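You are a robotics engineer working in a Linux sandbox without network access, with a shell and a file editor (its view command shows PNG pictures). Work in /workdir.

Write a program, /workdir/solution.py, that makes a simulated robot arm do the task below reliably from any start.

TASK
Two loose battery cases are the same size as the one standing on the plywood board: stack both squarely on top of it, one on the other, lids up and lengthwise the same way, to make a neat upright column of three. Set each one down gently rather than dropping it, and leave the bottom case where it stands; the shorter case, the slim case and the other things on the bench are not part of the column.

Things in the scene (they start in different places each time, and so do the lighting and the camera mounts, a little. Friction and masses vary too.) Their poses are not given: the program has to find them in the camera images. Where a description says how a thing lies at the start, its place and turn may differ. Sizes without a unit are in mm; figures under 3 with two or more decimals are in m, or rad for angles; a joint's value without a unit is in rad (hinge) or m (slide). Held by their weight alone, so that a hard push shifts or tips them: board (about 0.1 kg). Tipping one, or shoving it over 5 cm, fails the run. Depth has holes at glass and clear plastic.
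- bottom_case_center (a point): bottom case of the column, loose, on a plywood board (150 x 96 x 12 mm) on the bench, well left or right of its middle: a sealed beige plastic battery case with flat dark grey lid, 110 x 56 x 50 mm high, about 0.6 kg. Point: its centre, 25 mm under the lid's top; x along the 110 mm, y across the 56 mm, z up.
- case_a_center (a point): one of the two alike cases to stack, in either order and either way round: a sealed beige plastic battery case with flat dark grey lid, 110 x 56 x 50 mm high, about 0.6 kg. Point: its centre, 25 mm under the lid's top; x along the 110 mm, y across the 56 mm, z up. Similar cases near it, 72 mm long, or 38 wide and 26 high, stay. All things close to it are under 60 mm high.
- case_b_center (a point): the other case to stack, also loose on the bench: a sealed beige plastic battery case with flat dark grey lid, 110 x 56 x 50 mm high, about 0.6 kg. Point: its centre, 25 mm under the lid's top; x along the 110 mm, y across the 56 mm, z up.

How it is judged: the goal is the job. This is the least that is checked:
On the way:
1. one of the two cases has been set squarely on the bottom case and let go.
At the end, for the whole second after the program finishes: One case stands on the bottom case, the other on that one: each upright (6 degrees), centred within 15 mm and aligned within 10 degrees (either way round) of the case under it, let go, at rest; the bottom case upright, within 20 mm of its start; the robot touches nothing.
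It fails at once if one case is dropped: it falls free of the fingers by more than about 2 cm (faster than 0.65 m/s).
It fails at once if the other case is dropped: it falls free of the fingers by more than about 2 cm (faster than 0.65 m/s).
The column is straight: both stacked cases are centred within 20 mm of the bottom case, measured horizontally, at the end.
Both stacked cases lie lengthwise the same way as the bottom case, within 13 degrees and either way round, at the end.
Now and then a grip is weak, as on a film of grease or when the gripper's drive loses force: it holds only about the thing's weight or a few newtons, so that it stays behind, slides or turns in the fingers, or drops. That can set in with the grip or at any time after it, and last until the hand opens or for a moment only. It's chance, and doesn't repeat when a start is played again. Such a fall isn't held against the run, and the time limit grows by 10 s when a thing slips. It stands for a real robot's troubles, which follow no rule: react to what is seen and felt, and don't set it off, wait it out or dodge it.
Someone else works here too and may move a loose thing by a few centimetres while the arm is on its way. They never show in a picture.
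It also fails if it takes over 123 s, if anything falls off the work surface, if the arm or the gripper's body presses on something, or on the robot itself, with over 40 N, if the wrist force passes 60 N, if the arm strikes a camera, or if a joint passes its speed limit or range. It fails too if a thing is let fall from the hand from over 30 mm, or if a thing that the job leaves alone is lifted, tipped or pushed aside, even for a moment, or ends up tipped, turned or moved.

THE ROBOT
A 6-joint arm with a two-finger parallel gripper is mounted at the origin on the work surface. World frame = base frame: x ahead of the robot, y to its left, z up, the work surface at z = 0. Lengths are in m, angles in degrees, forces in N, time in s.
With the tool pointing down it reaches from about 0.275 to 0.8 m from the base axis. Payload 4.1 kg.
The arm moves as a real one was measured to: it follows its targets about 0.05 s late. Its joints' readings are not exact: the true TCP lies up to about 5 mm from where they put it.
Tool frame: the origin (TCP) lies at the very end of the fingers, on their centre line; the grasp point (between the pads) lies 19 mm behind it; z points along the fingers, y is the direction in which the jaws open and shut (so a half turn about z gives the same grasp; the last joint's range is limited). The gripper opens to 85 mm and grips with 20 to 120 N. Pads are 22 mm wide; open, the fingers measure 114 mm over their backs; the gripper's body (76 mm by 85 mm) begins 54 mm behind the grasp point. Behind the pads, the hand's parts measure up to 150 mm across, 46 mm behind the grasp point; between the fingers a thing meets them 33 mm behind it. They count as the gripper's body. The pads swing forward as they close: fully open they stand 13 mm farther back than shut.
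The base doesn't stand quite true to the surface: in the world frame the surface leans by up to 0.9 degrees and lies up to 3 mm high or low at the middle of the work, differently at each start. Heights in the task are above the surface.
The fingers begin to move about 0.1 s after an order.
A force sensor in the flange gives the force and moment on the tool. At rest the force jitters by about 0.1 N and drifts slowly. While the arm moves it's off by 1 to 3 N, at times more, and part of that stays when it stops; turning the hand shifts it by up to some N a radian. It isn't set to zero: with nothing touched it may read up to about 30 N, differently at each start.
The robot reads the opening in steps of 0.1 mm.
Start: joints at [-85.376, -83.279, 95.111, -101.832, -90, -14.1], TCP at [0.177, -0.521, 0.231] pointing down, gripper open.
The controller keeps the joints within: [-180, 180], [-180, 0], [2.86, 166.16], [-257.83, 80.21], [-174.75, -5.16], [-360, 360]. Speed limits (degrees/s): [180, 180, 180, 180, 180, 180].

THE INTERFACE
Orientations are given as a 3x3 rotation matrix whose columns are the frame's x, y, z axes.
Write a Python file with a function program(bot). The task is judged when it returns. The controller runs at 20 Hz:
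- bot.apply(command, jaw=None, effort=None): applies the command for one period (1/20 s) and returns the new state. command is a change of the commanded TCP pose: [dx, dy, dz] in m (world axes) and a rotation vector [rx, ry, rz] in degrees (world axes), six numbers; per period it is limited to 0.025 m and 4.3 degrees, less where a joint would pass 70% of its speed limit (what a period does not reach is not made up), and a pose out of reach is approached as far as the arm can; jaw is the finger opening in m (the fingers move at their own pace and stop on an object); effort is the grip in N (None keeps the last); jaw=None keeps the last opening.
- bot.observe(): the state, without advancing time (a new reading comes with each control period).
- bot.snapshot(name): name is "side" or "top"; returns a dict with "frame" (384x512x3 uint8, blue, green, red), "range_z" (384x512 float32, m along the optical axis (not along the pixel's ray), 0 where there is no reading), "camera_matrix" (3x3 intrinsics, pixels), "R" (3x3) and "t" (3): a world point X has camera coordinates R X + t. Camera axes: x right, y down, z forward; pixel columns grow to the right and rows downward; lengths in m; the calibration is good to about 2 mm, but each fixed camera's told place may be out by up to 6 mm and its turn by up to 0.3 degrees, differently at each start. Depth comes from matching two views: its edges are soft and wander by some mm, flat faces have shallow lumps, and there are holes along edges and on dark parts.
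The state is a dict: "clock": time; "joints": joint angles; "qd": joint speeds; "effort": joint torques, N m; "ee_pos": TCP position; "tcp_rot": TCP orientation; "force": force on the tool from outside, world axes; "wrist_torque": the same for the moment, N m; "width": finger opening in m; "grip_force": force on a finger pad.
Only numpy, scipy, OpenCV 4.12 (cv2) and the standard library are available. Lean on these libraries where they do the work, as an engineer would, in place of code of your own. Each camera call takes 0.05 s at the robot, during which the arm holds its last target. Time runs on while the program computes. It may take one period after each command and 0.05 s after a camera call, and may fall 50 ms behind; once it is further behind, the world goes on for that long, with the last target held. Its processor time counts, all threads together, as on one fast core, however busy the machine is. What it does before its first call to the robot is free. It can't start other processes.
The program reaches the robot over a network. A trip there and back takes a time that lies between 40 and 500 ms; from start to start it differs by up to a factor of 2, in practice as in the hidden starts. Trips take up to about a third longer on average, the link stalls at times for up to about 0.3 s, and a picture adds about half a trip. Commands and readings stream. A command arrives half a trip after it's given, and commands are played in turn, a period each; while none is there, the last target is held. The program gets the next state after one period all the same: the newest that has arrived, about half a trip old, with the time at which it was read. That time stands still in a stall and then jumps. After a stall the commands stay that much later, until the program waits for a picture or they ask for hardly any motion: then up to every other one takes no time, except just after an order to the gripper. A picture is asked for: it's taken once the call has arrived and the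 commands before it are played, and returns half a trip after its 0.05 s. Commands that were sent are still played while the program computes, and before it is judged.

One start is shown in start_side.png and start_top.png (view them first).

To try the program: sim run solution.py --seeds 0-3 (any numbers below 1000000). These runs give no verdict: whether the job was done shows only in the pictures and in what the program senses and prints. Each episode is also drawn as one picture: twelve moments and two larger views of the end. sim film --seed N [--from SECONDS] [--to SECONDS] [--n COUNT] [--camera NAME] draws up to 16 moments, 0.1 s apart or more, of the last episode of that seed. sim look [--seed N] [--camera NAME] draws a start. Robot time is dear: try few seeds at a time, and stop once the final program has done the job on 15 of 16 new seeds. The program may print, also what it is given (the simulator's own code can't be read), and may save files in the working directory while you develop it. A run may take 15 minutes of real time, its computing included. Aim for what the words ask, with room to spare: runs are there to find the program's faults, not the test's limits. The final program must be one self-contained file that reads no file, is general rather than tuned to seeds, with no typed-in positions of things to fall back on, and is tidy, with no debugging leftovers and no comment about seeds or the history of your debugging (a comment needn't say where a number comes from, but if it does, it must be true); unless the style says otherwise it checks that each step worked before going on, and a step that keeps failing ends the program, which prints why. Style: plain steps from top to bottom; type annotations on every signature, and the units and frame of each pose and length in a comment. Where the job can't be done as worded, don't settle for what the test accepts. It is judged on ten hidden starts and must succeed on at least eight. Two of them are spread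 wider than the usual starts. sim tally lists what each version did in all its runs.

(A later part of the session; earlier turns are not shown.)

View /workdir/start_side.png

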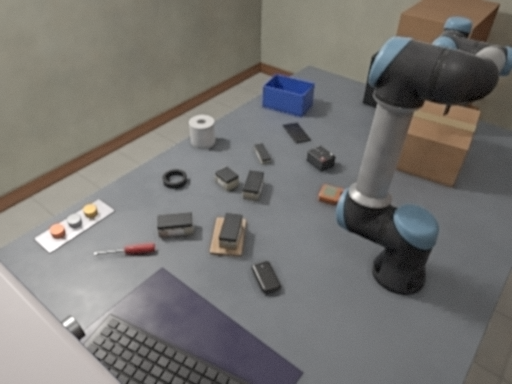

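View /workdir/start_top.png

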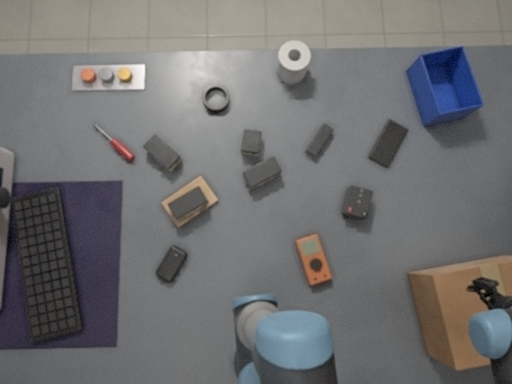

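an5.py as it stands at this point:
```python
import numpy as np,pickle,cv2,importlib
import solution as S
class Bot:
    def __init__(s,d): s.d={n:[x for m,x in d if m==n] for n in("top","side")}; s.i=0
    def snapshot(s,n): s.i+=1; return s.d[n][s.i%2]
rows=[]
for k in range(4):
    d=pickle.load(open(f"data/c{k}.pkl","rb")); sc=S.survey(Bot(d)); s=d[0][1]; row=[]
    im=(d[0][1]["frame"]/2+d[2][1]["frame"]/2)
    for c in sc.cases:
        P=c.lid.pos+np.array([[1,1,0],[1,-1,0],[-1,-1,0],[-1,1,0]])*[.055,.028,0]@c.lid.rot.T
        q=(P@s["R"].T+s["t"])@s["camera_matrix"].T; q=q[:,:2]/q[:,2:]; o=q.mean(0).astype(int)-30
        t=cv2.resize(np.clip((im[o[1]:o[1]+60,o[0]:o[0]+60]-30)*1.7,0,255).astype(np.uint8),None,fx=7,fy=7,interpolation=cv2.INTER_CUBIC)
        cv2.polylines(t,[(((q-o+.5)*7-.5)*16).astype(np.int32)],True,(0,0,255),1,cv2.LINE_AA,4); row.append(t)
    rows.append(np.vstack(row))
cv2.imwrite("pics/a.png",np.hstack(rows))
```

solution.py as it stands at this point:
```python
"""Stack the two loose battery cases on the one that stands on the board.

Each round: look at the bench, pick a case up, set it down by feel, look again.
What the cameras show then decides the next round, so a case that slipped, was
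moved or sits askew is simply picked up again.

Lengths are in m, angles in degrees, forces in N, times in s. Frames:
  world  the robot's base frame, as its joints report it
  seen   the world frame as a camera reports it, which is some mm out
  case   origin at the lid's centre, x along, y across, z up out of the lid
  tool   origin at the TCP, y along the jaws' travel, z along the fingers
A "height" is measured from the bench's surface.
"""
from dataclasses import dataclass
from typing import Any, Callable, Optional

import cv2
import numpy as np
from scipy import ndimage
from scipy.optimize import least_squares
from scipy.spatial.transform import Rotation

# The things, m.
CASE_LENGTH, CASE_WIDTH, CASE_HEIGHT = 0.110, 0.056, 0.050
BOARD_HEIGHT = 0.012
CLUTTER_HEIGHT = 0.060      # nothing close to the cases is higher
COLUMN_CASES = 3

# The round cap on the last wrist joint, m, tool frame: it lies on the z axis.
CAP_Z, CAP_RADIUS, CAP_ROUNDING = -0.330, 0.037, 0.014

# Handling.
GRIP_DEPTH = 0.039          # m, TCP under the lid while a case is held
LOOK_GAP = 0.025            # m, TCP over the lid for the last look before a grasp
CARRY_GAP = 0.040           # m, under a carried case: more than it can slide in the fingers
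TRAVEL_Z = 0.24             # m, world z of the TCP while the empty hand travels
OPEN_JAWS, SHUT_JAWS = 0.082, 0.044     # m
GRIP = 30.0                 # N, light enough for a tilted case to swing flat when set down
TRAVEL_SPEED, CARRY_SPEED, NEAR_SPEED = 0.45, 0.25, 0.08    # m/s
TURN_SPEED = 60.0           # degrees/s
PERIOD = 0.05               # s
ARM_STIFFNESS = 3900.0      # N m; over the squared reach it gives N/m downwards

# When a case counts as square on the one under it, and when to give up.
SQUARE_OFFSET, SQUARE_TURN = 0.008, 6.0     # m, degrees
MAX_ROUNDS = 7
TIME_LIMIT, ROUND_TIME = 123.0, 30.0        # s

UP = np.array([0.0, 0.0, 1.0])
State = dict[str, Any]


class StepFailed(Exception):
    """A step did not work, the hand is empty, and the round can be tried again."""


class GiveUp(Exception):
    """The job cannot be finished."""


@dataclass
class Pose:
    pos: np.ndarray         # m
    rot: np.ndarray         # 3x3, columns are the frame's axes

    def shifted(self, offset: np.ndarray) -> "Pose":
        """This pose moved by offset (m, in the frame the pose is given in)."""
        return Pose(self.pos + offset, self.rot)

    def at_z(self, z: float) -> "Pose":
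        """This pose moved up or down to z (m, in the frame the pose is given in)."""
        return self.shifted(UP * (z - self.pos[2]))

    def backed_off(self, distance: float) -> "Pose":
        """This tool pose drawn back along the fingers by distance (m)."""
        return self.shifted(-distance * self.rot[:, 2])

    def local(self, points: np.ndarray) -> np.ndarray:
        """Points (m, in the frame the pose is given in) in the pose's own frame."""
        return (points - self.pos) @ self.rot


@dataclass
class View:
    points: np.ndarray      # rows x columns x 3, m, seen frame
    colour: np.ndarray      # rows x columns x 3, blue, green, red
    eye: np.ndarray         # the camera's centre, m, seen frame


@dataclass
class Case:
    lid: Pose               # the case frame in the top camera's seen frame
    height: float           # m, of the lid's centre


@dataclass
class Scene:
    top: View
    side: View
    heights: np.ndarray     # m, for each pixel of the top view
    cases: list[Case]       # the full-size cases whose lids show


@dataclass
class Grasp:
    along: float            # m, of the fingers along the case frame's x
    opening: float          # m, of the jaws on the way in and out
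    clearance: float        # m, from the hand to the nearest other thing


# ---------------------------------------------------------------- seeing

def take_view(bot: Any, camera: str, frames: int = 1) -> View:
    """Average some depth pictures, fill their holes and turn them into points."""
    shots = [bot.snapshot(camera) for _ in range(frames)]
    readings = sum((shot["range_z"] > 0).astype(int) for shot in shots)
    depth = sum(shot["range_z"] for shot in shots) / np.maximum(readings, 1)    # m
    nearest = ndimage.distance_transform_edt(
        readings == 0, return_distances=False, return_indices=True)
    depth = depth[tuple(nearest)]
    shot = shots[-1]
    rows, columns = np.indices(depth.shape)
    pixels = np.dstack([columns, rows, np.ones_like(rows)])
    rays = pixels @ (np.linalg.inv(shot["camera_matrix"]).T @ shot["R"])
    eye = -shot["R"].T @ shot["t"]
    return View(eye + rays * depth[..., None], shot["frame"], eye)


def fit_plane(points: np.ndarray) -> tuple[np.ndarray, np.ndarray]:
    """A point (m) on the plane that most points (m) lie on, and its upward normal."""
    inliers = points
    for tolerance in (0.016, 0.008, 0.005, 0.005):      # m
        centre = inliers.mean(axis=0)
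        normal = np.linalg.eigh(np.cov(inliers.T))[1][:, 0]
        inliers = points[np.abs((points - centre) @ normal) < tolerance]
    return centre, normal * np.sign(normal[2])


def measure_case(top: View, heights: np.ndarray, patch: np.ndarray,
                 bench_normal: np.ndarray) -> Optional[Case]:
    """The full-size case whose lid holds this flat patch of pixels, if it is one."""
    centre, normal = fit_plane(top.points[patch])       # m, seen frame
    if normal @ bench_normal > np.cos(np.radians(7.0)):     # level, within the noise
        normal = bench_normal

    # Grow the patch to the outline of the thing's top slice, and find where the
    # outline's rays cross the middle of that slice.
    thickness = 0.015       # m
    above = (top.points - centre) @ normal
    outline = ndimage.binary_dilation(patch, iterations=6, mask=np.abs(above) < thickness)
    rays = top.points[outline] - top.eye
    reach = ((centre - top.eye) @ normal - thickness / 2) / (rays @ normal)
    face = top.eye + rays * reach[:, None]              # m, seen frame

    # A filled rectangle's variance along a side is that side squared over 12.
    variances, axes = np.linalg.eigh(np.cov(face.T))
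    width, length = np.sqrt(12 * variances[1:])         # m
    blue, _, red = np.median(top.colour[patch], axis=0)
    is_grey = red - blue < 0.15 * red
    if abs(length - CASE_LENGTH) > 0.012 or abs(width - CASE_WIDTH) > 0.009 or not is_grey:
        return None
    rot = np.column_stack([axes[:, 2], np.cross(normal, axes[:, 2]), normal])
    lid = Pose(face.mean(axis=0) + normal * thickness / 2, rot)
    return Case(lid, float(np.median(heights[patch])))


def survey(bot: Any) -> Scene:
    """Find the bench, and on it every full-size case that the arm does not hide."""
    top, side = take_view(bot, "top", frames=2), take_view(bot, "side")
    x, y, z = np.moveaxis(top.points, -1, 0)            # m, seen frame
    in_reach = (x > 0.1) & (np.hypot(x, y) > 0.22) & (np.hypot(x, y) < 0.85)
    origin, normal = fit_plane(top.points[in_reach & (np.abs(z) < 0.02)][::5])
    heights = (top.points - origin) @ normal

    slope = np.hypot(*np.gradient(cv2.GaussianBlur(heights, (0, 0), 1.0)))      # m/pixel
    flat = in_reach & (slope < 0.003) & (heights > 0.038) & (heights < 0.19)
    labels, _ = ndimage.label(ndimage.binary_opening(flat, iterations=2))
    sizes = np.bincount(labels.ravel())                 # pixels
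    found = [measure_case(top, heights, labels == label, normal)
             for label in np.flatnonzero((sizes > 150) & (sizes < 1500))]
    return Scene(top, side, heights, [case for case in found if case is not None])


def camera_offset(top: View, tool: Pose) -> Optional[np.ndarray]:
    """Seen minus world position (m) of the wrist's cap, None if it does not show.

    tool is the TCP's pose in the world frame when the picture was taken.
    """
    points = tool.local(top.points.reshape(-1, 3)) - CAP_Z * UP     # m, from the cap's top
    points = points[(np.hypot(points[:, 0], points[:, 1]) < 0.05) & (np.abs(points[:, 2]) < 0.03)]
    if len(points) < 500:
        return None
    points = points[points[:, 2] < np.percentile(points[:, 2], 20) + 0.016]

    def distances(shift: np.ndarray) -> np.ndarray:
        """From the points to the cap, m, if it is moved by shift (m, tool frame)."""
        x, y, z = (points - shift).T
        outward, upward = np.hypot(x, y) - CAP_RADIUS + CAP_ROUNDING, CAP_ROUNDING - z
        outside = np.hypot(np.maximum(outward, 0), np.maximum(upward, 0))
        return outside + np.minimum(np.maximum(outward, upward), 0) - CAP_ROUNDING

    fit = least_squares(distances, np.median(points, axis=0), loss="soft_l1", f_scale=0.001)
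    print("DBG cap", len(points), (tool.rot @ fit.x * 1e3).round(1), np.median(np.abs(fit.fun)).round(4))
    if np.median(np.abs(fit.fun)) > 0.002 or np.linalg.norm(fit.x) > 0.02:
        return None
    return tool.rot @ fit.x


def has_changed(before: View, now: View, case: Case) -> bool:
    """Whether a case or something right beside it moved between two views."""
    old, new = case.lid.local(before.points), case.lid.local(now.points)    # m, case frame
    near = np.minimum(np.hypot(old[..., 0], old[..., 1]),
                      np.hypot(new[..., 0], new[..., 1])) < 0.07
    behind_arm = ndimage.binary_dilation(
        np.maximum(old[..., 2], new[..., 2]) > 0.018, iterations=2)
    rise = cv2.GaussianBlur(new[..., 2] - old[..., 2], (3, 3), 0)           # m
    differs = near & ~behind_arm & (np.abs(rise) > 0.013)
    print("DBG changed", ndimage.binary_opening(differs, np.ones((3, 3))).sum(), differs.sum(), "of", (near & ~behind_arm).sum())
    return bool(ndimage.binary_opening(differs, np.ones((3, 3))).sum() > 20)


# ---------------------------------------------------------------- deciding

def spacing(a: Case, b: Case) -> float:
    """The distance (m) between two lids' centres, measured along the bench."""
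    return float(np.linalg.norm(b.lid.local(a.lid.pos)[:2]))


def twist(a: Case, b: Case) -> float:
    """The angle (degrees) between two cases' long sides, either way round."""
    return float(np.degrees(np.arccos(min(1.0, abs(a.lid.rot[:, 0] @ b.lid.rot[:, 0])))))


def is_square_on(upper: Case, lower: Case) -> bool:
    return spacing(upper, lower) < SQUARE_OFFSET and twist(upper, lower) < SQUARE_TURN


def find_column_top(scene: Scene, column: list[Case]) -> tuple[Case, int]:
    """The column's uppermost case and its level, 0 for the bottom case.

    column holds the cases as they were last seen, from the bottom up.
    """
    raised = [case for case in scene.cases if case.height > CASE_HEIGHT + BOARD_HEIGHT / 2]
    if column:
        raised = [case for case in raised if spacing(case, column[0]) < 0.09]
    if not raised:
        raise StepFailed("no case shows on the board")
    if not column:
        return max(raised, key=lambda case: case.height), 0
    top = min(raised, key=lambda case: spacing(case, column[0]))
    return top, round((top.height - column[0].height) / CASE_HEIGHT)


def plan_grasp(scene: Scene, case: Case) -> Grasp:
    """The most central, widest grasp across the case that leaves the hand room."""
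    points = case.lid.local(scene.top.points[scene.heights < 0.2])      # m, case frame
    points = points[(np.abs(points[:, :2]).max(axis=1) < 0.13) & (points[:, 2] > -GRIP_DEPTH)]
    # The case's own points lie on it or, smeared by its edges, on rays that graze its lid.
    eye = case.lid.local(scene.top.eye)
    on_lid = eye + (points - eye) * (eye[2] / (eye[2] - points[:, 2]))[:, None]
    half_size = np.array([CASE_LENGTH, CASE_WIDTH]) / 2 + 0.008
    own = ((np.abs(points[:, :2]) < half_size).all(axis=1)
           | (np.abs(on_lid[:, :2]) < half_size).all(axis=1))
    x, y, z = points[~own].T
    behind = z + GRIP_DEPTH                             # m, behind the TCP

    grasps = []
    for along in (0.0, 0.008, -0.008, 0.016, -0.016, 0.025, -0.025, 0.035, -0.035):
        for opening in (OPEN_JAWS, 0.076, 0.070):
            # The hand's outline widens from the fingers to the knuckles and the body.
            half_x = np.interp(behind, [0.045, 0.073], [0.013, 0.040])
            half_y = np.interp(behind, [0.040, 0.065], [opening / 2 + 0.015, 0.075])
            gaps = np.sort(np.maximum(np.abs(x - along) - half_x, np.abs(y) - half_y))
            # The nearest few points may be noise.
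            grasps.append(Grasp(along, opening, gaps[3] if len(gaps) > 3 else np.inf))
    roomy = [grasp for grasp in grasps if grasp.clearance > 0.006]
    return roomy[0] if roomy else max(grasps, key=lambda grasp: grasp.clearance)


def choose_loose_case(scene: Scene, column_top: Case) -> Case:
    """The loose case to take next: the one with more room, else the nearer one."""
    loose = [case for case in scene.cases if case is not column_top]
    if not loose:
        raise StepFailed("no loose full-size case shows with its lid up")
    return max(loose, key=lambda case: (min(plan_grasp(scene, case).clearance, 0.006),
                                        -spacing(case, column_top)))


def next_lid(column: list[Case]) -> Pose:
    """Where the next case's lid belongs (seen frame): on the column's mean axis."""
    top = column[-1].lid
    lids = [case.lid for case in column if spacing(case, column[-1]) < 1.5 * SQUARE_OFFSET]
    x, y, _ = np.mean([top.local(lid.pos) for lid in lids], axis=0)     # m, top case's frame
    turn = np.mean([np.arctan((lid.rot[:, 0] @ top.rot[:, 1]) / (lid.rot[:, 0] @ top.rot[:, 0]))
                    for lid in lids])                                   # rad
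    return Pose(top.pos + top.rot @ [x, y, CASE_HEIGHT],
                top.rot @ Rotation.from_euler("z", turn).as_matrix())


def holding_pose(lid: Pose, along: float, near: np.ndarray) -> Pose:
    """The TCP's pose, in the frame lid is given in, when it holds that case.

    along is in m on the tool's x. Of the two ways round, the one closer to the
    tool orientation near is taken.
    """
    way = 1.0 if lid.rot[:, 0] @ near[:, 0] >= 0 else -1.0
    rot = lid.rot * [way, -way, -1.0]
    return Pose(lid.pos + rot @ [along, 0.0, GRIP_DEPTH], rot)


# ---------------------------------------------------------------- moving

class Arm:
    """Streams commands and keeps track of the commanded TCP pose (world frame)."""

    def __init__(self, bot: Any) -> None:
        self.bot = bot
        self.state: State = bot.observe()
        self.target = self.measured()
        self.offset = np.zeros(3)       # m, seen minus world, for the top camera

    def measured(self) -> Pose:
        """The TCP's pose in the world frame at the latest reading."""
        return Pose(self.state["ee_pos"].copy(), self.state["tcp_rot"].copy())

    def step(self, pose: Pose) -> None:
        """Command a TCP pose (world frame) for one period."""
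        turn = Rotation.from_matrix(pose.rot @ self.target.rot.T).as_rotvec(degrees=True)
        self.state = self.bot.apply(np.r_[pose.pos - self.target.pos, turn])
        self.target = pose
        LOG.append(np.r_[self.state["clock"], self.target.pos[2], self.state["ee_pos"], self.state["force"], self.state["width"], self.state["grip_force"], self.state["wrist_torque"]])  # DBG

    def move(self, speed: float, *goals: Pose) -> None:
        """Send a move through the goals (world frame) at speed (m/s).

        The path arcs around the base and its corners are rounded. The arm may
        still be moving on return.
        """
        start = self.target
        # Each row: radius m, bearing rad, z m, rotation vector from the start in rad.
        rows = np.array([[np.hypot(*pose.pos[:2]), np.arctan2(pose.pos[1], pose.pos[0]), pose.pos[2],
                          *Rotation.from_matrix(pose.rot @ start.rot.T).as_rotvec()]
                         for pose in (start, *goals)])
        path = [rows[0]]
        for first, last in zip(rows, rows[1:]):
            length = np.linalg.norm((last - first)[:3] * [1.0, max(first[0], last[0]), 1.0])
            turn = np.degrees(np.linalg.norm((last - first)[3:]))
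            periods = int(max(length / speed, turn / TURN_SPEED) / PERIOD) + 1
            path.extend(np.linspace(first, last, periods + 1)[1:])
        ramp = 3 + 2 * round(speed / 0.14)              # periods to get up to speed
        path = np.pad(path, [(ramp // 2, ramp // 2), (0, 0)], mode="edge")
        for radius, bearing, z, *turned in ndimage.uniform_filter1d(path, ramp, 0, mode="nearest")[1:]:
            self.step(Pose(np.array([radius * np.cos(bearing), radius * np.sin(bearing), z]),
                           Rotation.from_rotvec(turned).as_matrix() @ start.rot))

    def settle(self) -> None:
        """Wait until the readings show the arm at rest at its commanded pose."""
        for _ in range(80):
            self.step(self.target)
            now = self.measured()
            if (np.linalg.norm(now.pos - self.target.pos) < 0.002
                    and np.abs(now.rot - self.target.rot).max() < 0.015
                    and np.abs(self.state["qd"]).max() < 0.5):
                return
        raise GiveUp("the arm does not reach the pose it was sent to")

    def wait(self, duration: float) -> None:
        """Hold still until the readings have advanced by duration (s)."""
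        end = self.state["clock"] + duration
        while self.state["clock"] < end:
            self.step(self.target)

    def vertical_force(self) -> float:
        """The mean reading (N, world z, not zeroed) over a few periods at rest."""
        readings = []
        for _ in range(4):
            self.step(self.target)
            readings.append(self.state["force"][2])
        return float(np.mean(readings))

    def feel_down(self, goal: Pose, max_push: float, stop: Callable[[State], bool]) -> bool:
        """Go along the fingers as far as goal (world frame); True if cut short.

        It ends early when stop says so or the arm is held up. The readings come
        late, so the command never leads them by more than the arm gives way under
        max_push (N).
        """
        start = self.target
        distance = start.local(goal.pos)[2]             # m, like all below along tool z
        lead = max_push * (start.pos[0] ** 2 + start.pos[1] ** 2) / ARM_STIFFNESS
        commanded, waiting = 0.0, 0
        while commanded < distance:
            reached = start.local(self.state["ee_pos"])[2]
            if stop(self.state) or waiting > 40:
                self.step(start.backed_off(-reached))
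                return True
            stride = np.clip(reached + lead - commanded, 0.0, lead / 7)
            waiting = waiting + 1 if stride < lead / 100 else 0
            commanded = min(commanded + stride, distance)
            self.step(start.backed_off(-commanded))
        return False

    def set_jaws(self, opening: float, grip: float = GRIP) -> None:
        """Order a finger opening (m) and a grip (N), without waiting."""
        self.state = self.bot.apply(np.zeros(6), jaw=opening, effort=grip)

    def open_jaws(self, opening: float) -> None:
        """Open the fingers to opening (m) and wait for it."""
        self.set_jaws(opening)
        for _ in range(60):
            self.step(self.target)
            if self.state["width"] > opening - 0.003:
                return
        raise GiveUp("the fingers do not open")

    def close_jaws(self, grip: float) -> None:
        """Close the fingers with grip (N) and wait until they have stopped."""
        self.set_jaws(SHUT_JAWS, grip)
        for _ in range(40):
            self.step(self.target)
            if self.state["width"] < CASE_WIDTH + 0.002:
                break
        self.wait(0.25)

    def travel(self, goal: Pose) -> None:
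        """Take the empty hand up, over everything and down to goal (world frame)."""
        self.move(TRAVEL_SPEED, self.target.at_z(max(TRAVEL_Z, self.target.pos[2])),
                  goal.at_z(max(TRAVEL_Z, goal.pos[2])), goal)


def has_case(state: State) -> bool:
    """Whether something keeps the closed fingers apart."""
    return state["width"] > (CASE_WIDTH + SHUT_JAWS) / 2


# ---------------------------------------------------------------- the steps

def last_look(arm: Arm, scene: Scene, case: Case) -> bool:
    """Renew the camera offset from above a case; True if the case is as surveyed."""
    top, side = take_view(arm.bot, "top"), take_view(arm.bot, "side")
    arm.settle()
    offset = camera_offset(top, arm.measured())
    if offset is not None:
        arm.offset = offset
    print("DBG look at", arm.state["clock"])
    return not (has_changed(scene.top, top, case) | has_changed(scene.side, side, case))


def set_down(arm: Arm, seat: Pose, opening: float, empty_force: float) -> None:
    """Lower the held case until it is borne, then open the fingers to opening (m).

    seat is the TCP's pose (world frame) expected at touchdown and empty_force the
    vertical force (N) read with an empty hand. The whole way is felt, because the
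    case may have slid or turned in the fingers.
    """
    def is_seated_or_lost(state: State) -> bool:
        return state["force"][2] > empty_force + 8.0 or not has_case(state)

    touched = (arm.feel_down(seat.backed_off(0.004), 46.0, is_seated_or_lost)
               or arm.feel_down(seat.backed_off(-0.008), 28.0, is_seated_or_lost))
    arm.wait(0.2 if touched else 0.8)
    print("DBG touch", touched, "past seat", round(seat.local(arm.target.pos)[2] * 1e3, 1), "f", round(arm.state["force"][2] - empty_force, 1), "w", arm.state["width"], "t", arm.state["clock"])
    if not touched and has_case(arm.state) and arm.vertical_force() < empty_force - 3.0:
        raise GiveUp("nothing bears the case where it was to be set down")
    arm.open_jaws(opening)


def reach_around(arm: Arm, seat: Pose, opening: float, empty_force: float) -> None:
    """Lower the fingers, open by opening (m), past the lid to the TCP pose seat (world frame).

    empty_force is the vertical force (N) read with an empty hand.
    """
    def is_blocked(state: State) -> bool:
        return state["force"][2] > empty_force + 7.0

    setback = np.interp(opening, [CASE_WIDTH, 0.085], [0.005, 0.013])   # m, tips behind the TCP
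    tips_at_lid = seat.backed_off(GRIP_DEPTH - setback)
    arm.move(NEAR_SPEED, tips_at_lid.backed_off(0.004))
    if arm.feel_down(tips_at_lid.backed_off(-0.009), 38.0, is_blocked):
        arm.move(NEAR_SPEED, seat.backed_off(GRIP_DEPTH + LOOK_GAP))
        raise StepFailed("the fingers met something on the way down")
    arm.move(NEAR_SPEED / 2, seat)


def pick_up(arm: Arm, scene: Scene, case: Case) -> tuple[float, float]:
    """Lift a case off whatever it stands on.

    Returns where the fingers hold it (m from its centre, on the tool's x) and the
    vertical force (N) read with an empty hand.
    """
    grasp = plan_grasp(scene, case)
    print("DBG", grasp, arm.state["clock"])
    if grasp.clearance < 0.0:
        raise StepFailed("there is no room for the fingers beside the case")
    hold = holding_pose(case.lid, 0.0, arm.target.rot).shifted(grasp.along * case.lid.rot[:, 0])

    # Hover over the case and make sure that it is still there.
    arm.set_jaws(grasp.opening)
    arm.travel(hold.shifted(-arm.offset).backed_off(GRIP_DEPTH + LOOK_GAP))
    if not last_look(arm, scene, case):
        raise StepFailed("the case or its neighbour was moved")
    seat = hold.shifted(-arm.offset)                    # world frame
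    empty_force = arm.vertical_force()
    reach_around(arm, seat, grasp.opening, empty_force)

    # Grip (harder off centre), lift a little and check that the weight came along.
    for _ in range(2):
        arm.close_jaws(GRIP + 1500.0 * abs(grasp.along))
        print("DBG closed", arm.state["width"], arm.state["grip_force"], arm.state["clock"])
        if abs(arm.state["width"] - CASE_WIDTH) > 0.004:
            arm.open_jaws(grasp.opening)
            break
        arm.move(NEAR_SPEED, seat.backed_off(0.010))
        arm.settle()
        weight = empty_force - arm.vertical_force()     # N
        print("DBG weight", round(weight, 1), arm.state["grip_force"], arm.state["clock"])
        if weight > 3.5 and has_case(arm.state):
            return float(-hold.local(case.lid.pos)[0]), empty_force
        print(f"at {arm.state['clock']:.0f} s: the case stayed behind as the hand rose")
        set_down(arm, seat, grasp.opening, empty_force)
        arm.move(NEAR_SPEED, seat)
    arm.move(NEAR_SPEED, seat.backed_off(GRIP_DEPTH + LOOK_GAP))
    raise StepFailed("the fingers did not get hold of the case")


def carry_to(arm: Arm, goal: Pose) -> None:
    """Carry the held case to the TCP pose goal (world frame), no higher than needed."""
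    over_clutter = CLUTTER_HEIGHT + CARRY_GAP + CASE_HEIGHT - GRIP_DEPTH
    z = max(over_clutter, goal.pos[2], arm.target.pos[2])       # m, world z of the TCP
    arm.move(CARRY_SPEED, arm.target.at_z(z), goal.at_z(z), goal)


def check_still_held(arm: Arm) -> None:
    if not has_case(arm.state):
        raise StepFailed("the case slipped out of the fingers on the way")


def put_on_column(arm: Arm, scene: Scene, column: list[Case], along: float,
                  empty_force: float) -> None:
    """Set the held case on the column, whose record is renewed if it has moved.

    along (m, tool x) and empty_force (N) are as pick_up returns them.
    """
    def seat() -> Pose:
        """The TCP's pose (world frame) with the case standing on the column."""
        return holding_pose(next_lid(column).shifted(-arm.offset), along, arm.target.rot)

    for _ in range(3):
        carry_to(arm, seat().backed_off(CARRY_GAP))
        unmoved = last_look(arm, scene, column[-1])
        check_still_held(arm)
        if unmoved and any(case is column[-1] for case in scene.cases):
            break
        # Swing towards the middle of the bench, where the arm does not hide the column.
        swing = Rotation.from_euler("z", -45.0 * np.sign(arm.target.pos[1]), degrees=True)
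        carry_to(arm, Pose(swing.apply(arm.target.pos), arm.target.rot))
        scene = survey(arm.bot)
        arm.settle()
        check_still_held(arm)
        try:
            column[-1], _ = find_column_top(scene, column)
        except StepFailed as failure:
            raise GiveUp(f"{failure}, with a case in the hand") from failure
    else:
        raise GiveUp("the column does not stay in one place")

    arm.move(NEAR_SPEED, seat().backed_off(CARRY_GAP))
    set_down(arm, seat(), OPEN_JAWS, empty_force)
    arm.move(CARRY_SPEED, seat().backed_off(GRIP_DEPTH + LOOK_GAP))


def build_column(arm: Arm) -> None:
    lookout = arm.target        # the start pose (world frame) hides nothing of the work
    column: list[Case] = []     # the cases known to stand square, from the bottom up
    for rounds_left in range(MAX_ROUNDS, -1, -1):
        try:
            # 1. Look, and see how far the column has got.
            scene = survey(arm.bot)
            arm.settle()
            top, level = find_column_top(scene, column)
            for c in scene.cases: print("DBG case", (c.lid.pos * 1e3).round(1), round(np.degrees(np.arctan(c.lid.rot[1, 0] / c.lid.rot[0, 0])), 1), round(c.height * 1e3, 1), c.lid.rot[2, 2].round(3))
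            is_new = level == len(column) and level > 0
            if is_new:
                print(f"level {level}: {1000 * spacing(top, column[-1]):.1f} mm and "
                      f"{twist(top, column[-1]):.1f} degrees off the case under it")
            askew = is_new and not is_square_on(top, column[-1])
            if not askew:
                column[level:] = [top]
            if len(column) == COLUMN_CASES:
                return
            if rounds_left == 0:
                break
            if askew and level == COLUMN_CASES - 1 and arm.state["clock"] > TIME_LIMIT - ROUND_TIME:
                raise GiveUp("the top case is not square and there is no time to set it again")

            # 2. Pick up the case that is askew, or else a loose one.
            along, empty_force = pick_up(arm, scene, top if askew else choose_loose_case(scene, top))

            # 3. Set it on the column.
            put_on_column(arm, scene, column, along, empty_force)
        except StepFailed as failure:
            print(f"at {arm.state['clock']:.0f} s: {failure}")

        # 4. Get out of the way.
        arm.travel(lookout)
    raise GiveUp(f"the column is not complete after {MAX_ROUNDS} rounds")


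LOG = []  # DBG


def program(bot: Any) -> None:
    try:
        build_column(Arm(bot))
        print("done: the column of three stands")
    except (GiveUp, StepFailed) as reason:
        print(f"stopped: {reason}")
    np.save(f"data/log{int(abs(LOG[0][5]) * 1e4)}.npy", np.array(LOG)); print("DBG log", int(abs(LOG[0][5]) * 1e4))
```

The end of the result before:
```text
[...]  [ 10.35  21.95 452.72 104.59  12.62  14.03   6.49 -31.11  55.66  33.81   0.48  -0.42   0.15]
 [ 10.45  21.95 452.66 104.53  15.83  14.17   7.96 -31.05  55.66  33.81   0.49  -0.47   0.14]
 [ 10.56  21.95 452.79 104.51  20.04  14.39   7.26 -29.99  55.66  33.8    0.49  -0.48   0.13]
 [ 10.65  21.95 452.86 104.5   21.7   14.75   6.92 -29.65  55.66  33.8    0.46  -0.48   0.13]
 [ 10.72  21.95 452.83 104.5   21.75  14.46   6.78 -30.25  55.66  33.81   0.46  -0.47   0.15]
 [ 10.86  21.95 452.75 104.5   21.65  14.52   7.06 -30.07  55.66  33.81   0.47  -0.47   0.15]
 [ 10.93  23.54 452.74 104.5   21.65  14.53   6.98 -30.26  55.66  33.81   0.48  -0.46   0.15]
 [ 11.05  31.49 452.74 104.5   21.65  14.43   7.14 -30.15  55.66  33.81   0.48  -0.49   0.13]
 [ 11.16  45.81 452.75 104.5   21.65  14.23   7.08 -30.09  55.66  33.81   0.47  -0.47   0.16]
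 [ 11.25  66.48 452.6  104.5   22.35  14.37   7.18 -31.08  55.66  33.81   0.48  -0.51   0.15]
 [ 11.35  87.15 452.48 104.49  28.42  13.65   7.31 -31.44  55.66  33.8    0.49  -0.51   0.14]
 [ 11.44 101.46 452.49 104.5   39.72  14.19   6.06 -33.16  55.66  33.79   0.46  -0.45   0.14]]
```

```bash
cd /workdir; python3 - <<'E'
s=open("solution.py").read()
def between(a,b,new):
    global s
    i=s.index(a); j=s.index(b,i); s=s[:i]+new+s[j:]
def rep(a,b):
    global s
    assert s.count(a)==1,a
    s=s.replace(a,b)
rep('''    eye: np.ndarray         # the camera's centre, m, seen frame
''','''    eye: np.ndarray         # the camera's centre, m, seen frame
    projection: np.ndarray  # 3x3, from a ray in the seen frame to its homogeneous pixel
''')
between('''    shot = shots[-1]''','def fit_plane','''    colour = np.mean([shot["frame"] for shot in shots], axis=0, dtype=np.float32)
    projection = shots[0]["camera_matrix"] @ shots[0]["R"]
    eye = -shots[0]["R"].T @ shots[0]["t"]
    rows, columns = np.indices(depth.shape)
    rays = np.dstack([columns, rows, np.ones_like(rows)]) @ np.linalg.inv(projection).T
    return View(eye + rays * depth[..., None], colour, eye, projection)


''')
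rep('''def measure_case(''','''def fit_lid_edges(top: View, lid: Pose) -> Pose:
    """Refine a lid's pose (seen frame) on the colour picture, whose edges do not wander."""
    pitch, margin = 0.0005, 10      # m per sample; samples searched either way
    half_x, half_y = round(CASE_LENGTH / 2 / pitch), round(CASE_WIDTH / 2 / pitch)
    mid_x, mid_y = half_x + 2 * margin, half_y + 2 * margin
    shifts = np.arange(-margin, margin + 1)

    def edge_pair(profile: np.ndarray, middle: int, half: int) -> tuple[float, float]:
        """The strength and the shift (m) of the best two edges, 2 * half samples apart."""
        contrast = np.linalg.norm(ndimage.gaussian_filter1d(profile, 2.0, axis=0, order=1), axis=1)
        near, far = contrast[middle - half + shifts], contrast[middle + half + shifts]
        return near.max() + far.max(), pitch * shifts[np.argmax(np.sqrt(near) + np.sqrt(far))]

    fits = []
    for turn in np.arange(-7.0, 7.1, 0.5):              # degrees
        rot = lid.rot @ Rotation.from_euler("z", turn, degrees=True).as_matrix()
        # The lid's dark rim shows too, so the picture is flattened a little under its top.
        corner = lid.pos + rot @ [-mid_x * pitch, -mid_y * pitch, -0.003] - top.eye
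        to_pixel = top.projection @ np.column_stack([rot[:, :2] * pitch, corner])
        flat = cv2.warpPerspective(top.colour, to_pixel, (2 * mid_x + 1, 2 * mid_y + 1),
                                   flags=cv2.INTER_LINEAR | cv2.WARP_INVERSE_MAP)
        inset = 3 * margin
        ends, x = edge_pair(flat[inset:-inset].mean(axis=0), mid_x, half_x)
        sides, y = edge_pair(flat[:, inset:-inset].mean(axis=1), mid_y, half_y)
        fits.append((ends + 2 * sides, Pose(lid.pos + rot @ [x, y, 0.0], rot)))
    return max(fits, key=lambda fit: fit[0])[1]


def measure_case(''')
rep("    return Case(lid, float","    return Case(fit_lid_edges(top, lid), float")
rep("ARM_STIFFNESS = 3900.0","ARM_STIFFNESS = 5400.0")
rep("46.0, is_seated","48.0, is_seated"); rep("28.0, is_seated","26.0, is_seated"); rep("38.0, is_blocked","42.0, is_blocked")
between("def carry_to(","def put_on_column(",'''def check_still_held(arm: Arm) -> None:
    if not has_case(arm.state):
        raise StepFailed("the case slipped out of the fingers")


def carry_to(arm: Arm, goal: Pose) -> None:
    """Carry the held case to the TCP pose goal (world frame), no higher than needed."""
    over_clutter = CLUTTER_HEIGHT + CARRY_GAP + CASE_HEIGHT - GRIP_DEPTH
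    z = max(over_clutter, goal.pos[2], arm.target.pos[2])       # m, world z of the TCP
    arm.move(CARRY_SPEED, arm.target.at_z(z))
    arm.settle()
    check_still_held(arm)
    arm.move(CARRY_SPEED, goal.at_z(z), goal)


''')
rep('''    shots = [bot.snapshot(camera) for _ in range(frames)]
''','''    shots = [bot.snapshot(camera) for _ in range(frames)]
    SHOTS.append((camera, shots))  # DBG
''')
rep("LOG = []  # DBG","LOG = []; SHOTS = []; import pickle  # DBG")
s=s.rstrip()+'; pickle.dump(SHOTS, open(f"data/s{int(abs(LOG[0][5]) * 1e4)}.pkl", "wb"))  # DBG\n'
open("solution.py","w").write(s)
E
cat > an6.py <<'E'
import numpy as np,pickle,cv2,time
import solution as S
np.set_printoptions(precision=1,suppress=True,linewidth=170)
class Bot:
    def __init__(s,d,j=None): s.d={n:[x for m,x in d if m==n] for n in("top","side")}; s.i=0; s.j=j
    def snapshot(s,n): s.i+=1; return s.d[n][s.i%2 if s.j is None else s.j]
f=S.fit_lid_edges
def d(p): return np.r_[p.pos[:2]*1e3,np.degrees(np.arctan(p.rot[1,0]/p.rot[0,0]))]
for k in range(4):
    D=pickle.load(open(f"data/c{k}.pkl","rb"))
    S.fit_lid_edges=lambda t,l:l
    sc=S.survey(Bot(D)); v=[S.take_view(Bot(D,j),"top") for j in (0,1)]
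    for c in sc.cases:
        t=time.time(); r=f(sc.top,c.lid); t=time.time()-t
        print(k,d(c.lid),d(r)-d(c.lid),*[d(f(x,c.lid))-d(c.lid) for x in v],"side",d(f(sc.side,f(sc.side,c.lid)))-d(c.lid),round(t,3))
E
python3 an6.py; python3 an5.py
```

View /workdir/pics/a.png

```text
0 [665.8   6.7 -41.4] [-0.3 -0.4  1. ] [-0.3 -0.4  1. ] [-0.3 -0.4  1. ] side [0.4 8.6 2.5] 0.024
0 [646.4 205.2 -22.5] [0.  0.  0.5] [0.  0.  0.5] [0.  0.  0.5] side [2.5 9.2 1. ] 0.022
0 [422.6 374.3   4.5] [-0.6  5.   3. ] [-0.6  5.   3. ] [-1.1  4.9  3. ] side [-2.8  9.6  1. ] 0.023
1 [584.  289.9 -69.3] [ 0.4 -0.9  0.5] [ 0.4 -0.9  0.5] [ 0.4 -0.9  0.5] side [-13.2   5.    2. ] 0.024
1 [456.4 101.2  30.1] [-0.2 -0.7 -2. ] [-0.2 -0.7 -2. ] [ 0.  -1.1 -2. ] side [-12.5   3.8  -1. ] 0.023
1 [ 443.9 -276.2    6.4] [ 1.9  1.2 -2. ] [ 1.9  1.2 -2. ] [ 1.9  1.2 -1.5] side [-10.8   9.2  -2. ] 0.023
2 [708.1  84.1 -15.8] [-1.3 -1.2  1. ] [-1.3 -1.2  1. ] [-1.3 -1.2  1.5] side [1.3 6.4 0. ] 0.024
2 [ 616.1 -118.3   39.4] [-0.8  2.6  0. ] [-0.4  2.9  0. ] [-0.8  2.6  0. ] side [1.4 4.5 1. ] 0.023
2 [ 511.8 -299.3   52.6] [-1.3 -0.9 -1.5] [-1.3 -0.9 -1.5] [-1.3 -0.9 -1. ] side [ 0.4  3.6 -2. ] 0.023
3 [692.5  29.3 -24.3] [-2.2  2.3 -3. ] [-1.8  2.  -3. ] [-2.2  2.3 -3. ] side [-6.1 -3.  -4. ] 0.024
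3 [568.6 -61.6  15.2] [ 0.1  1.6 -2. ] [ 0.6 -0.4 -2. ] [ 0.6  1.7 -2. ] side [-2.  -2.5 -3. ] 0.024
3 [ 536.3 -338.9    0.4] [-2.5  2.   0. ] [-2.5  2.   0. ] [-2.5  2.   0. ] side [-2.2 -2.5  1.5] 0.023
```

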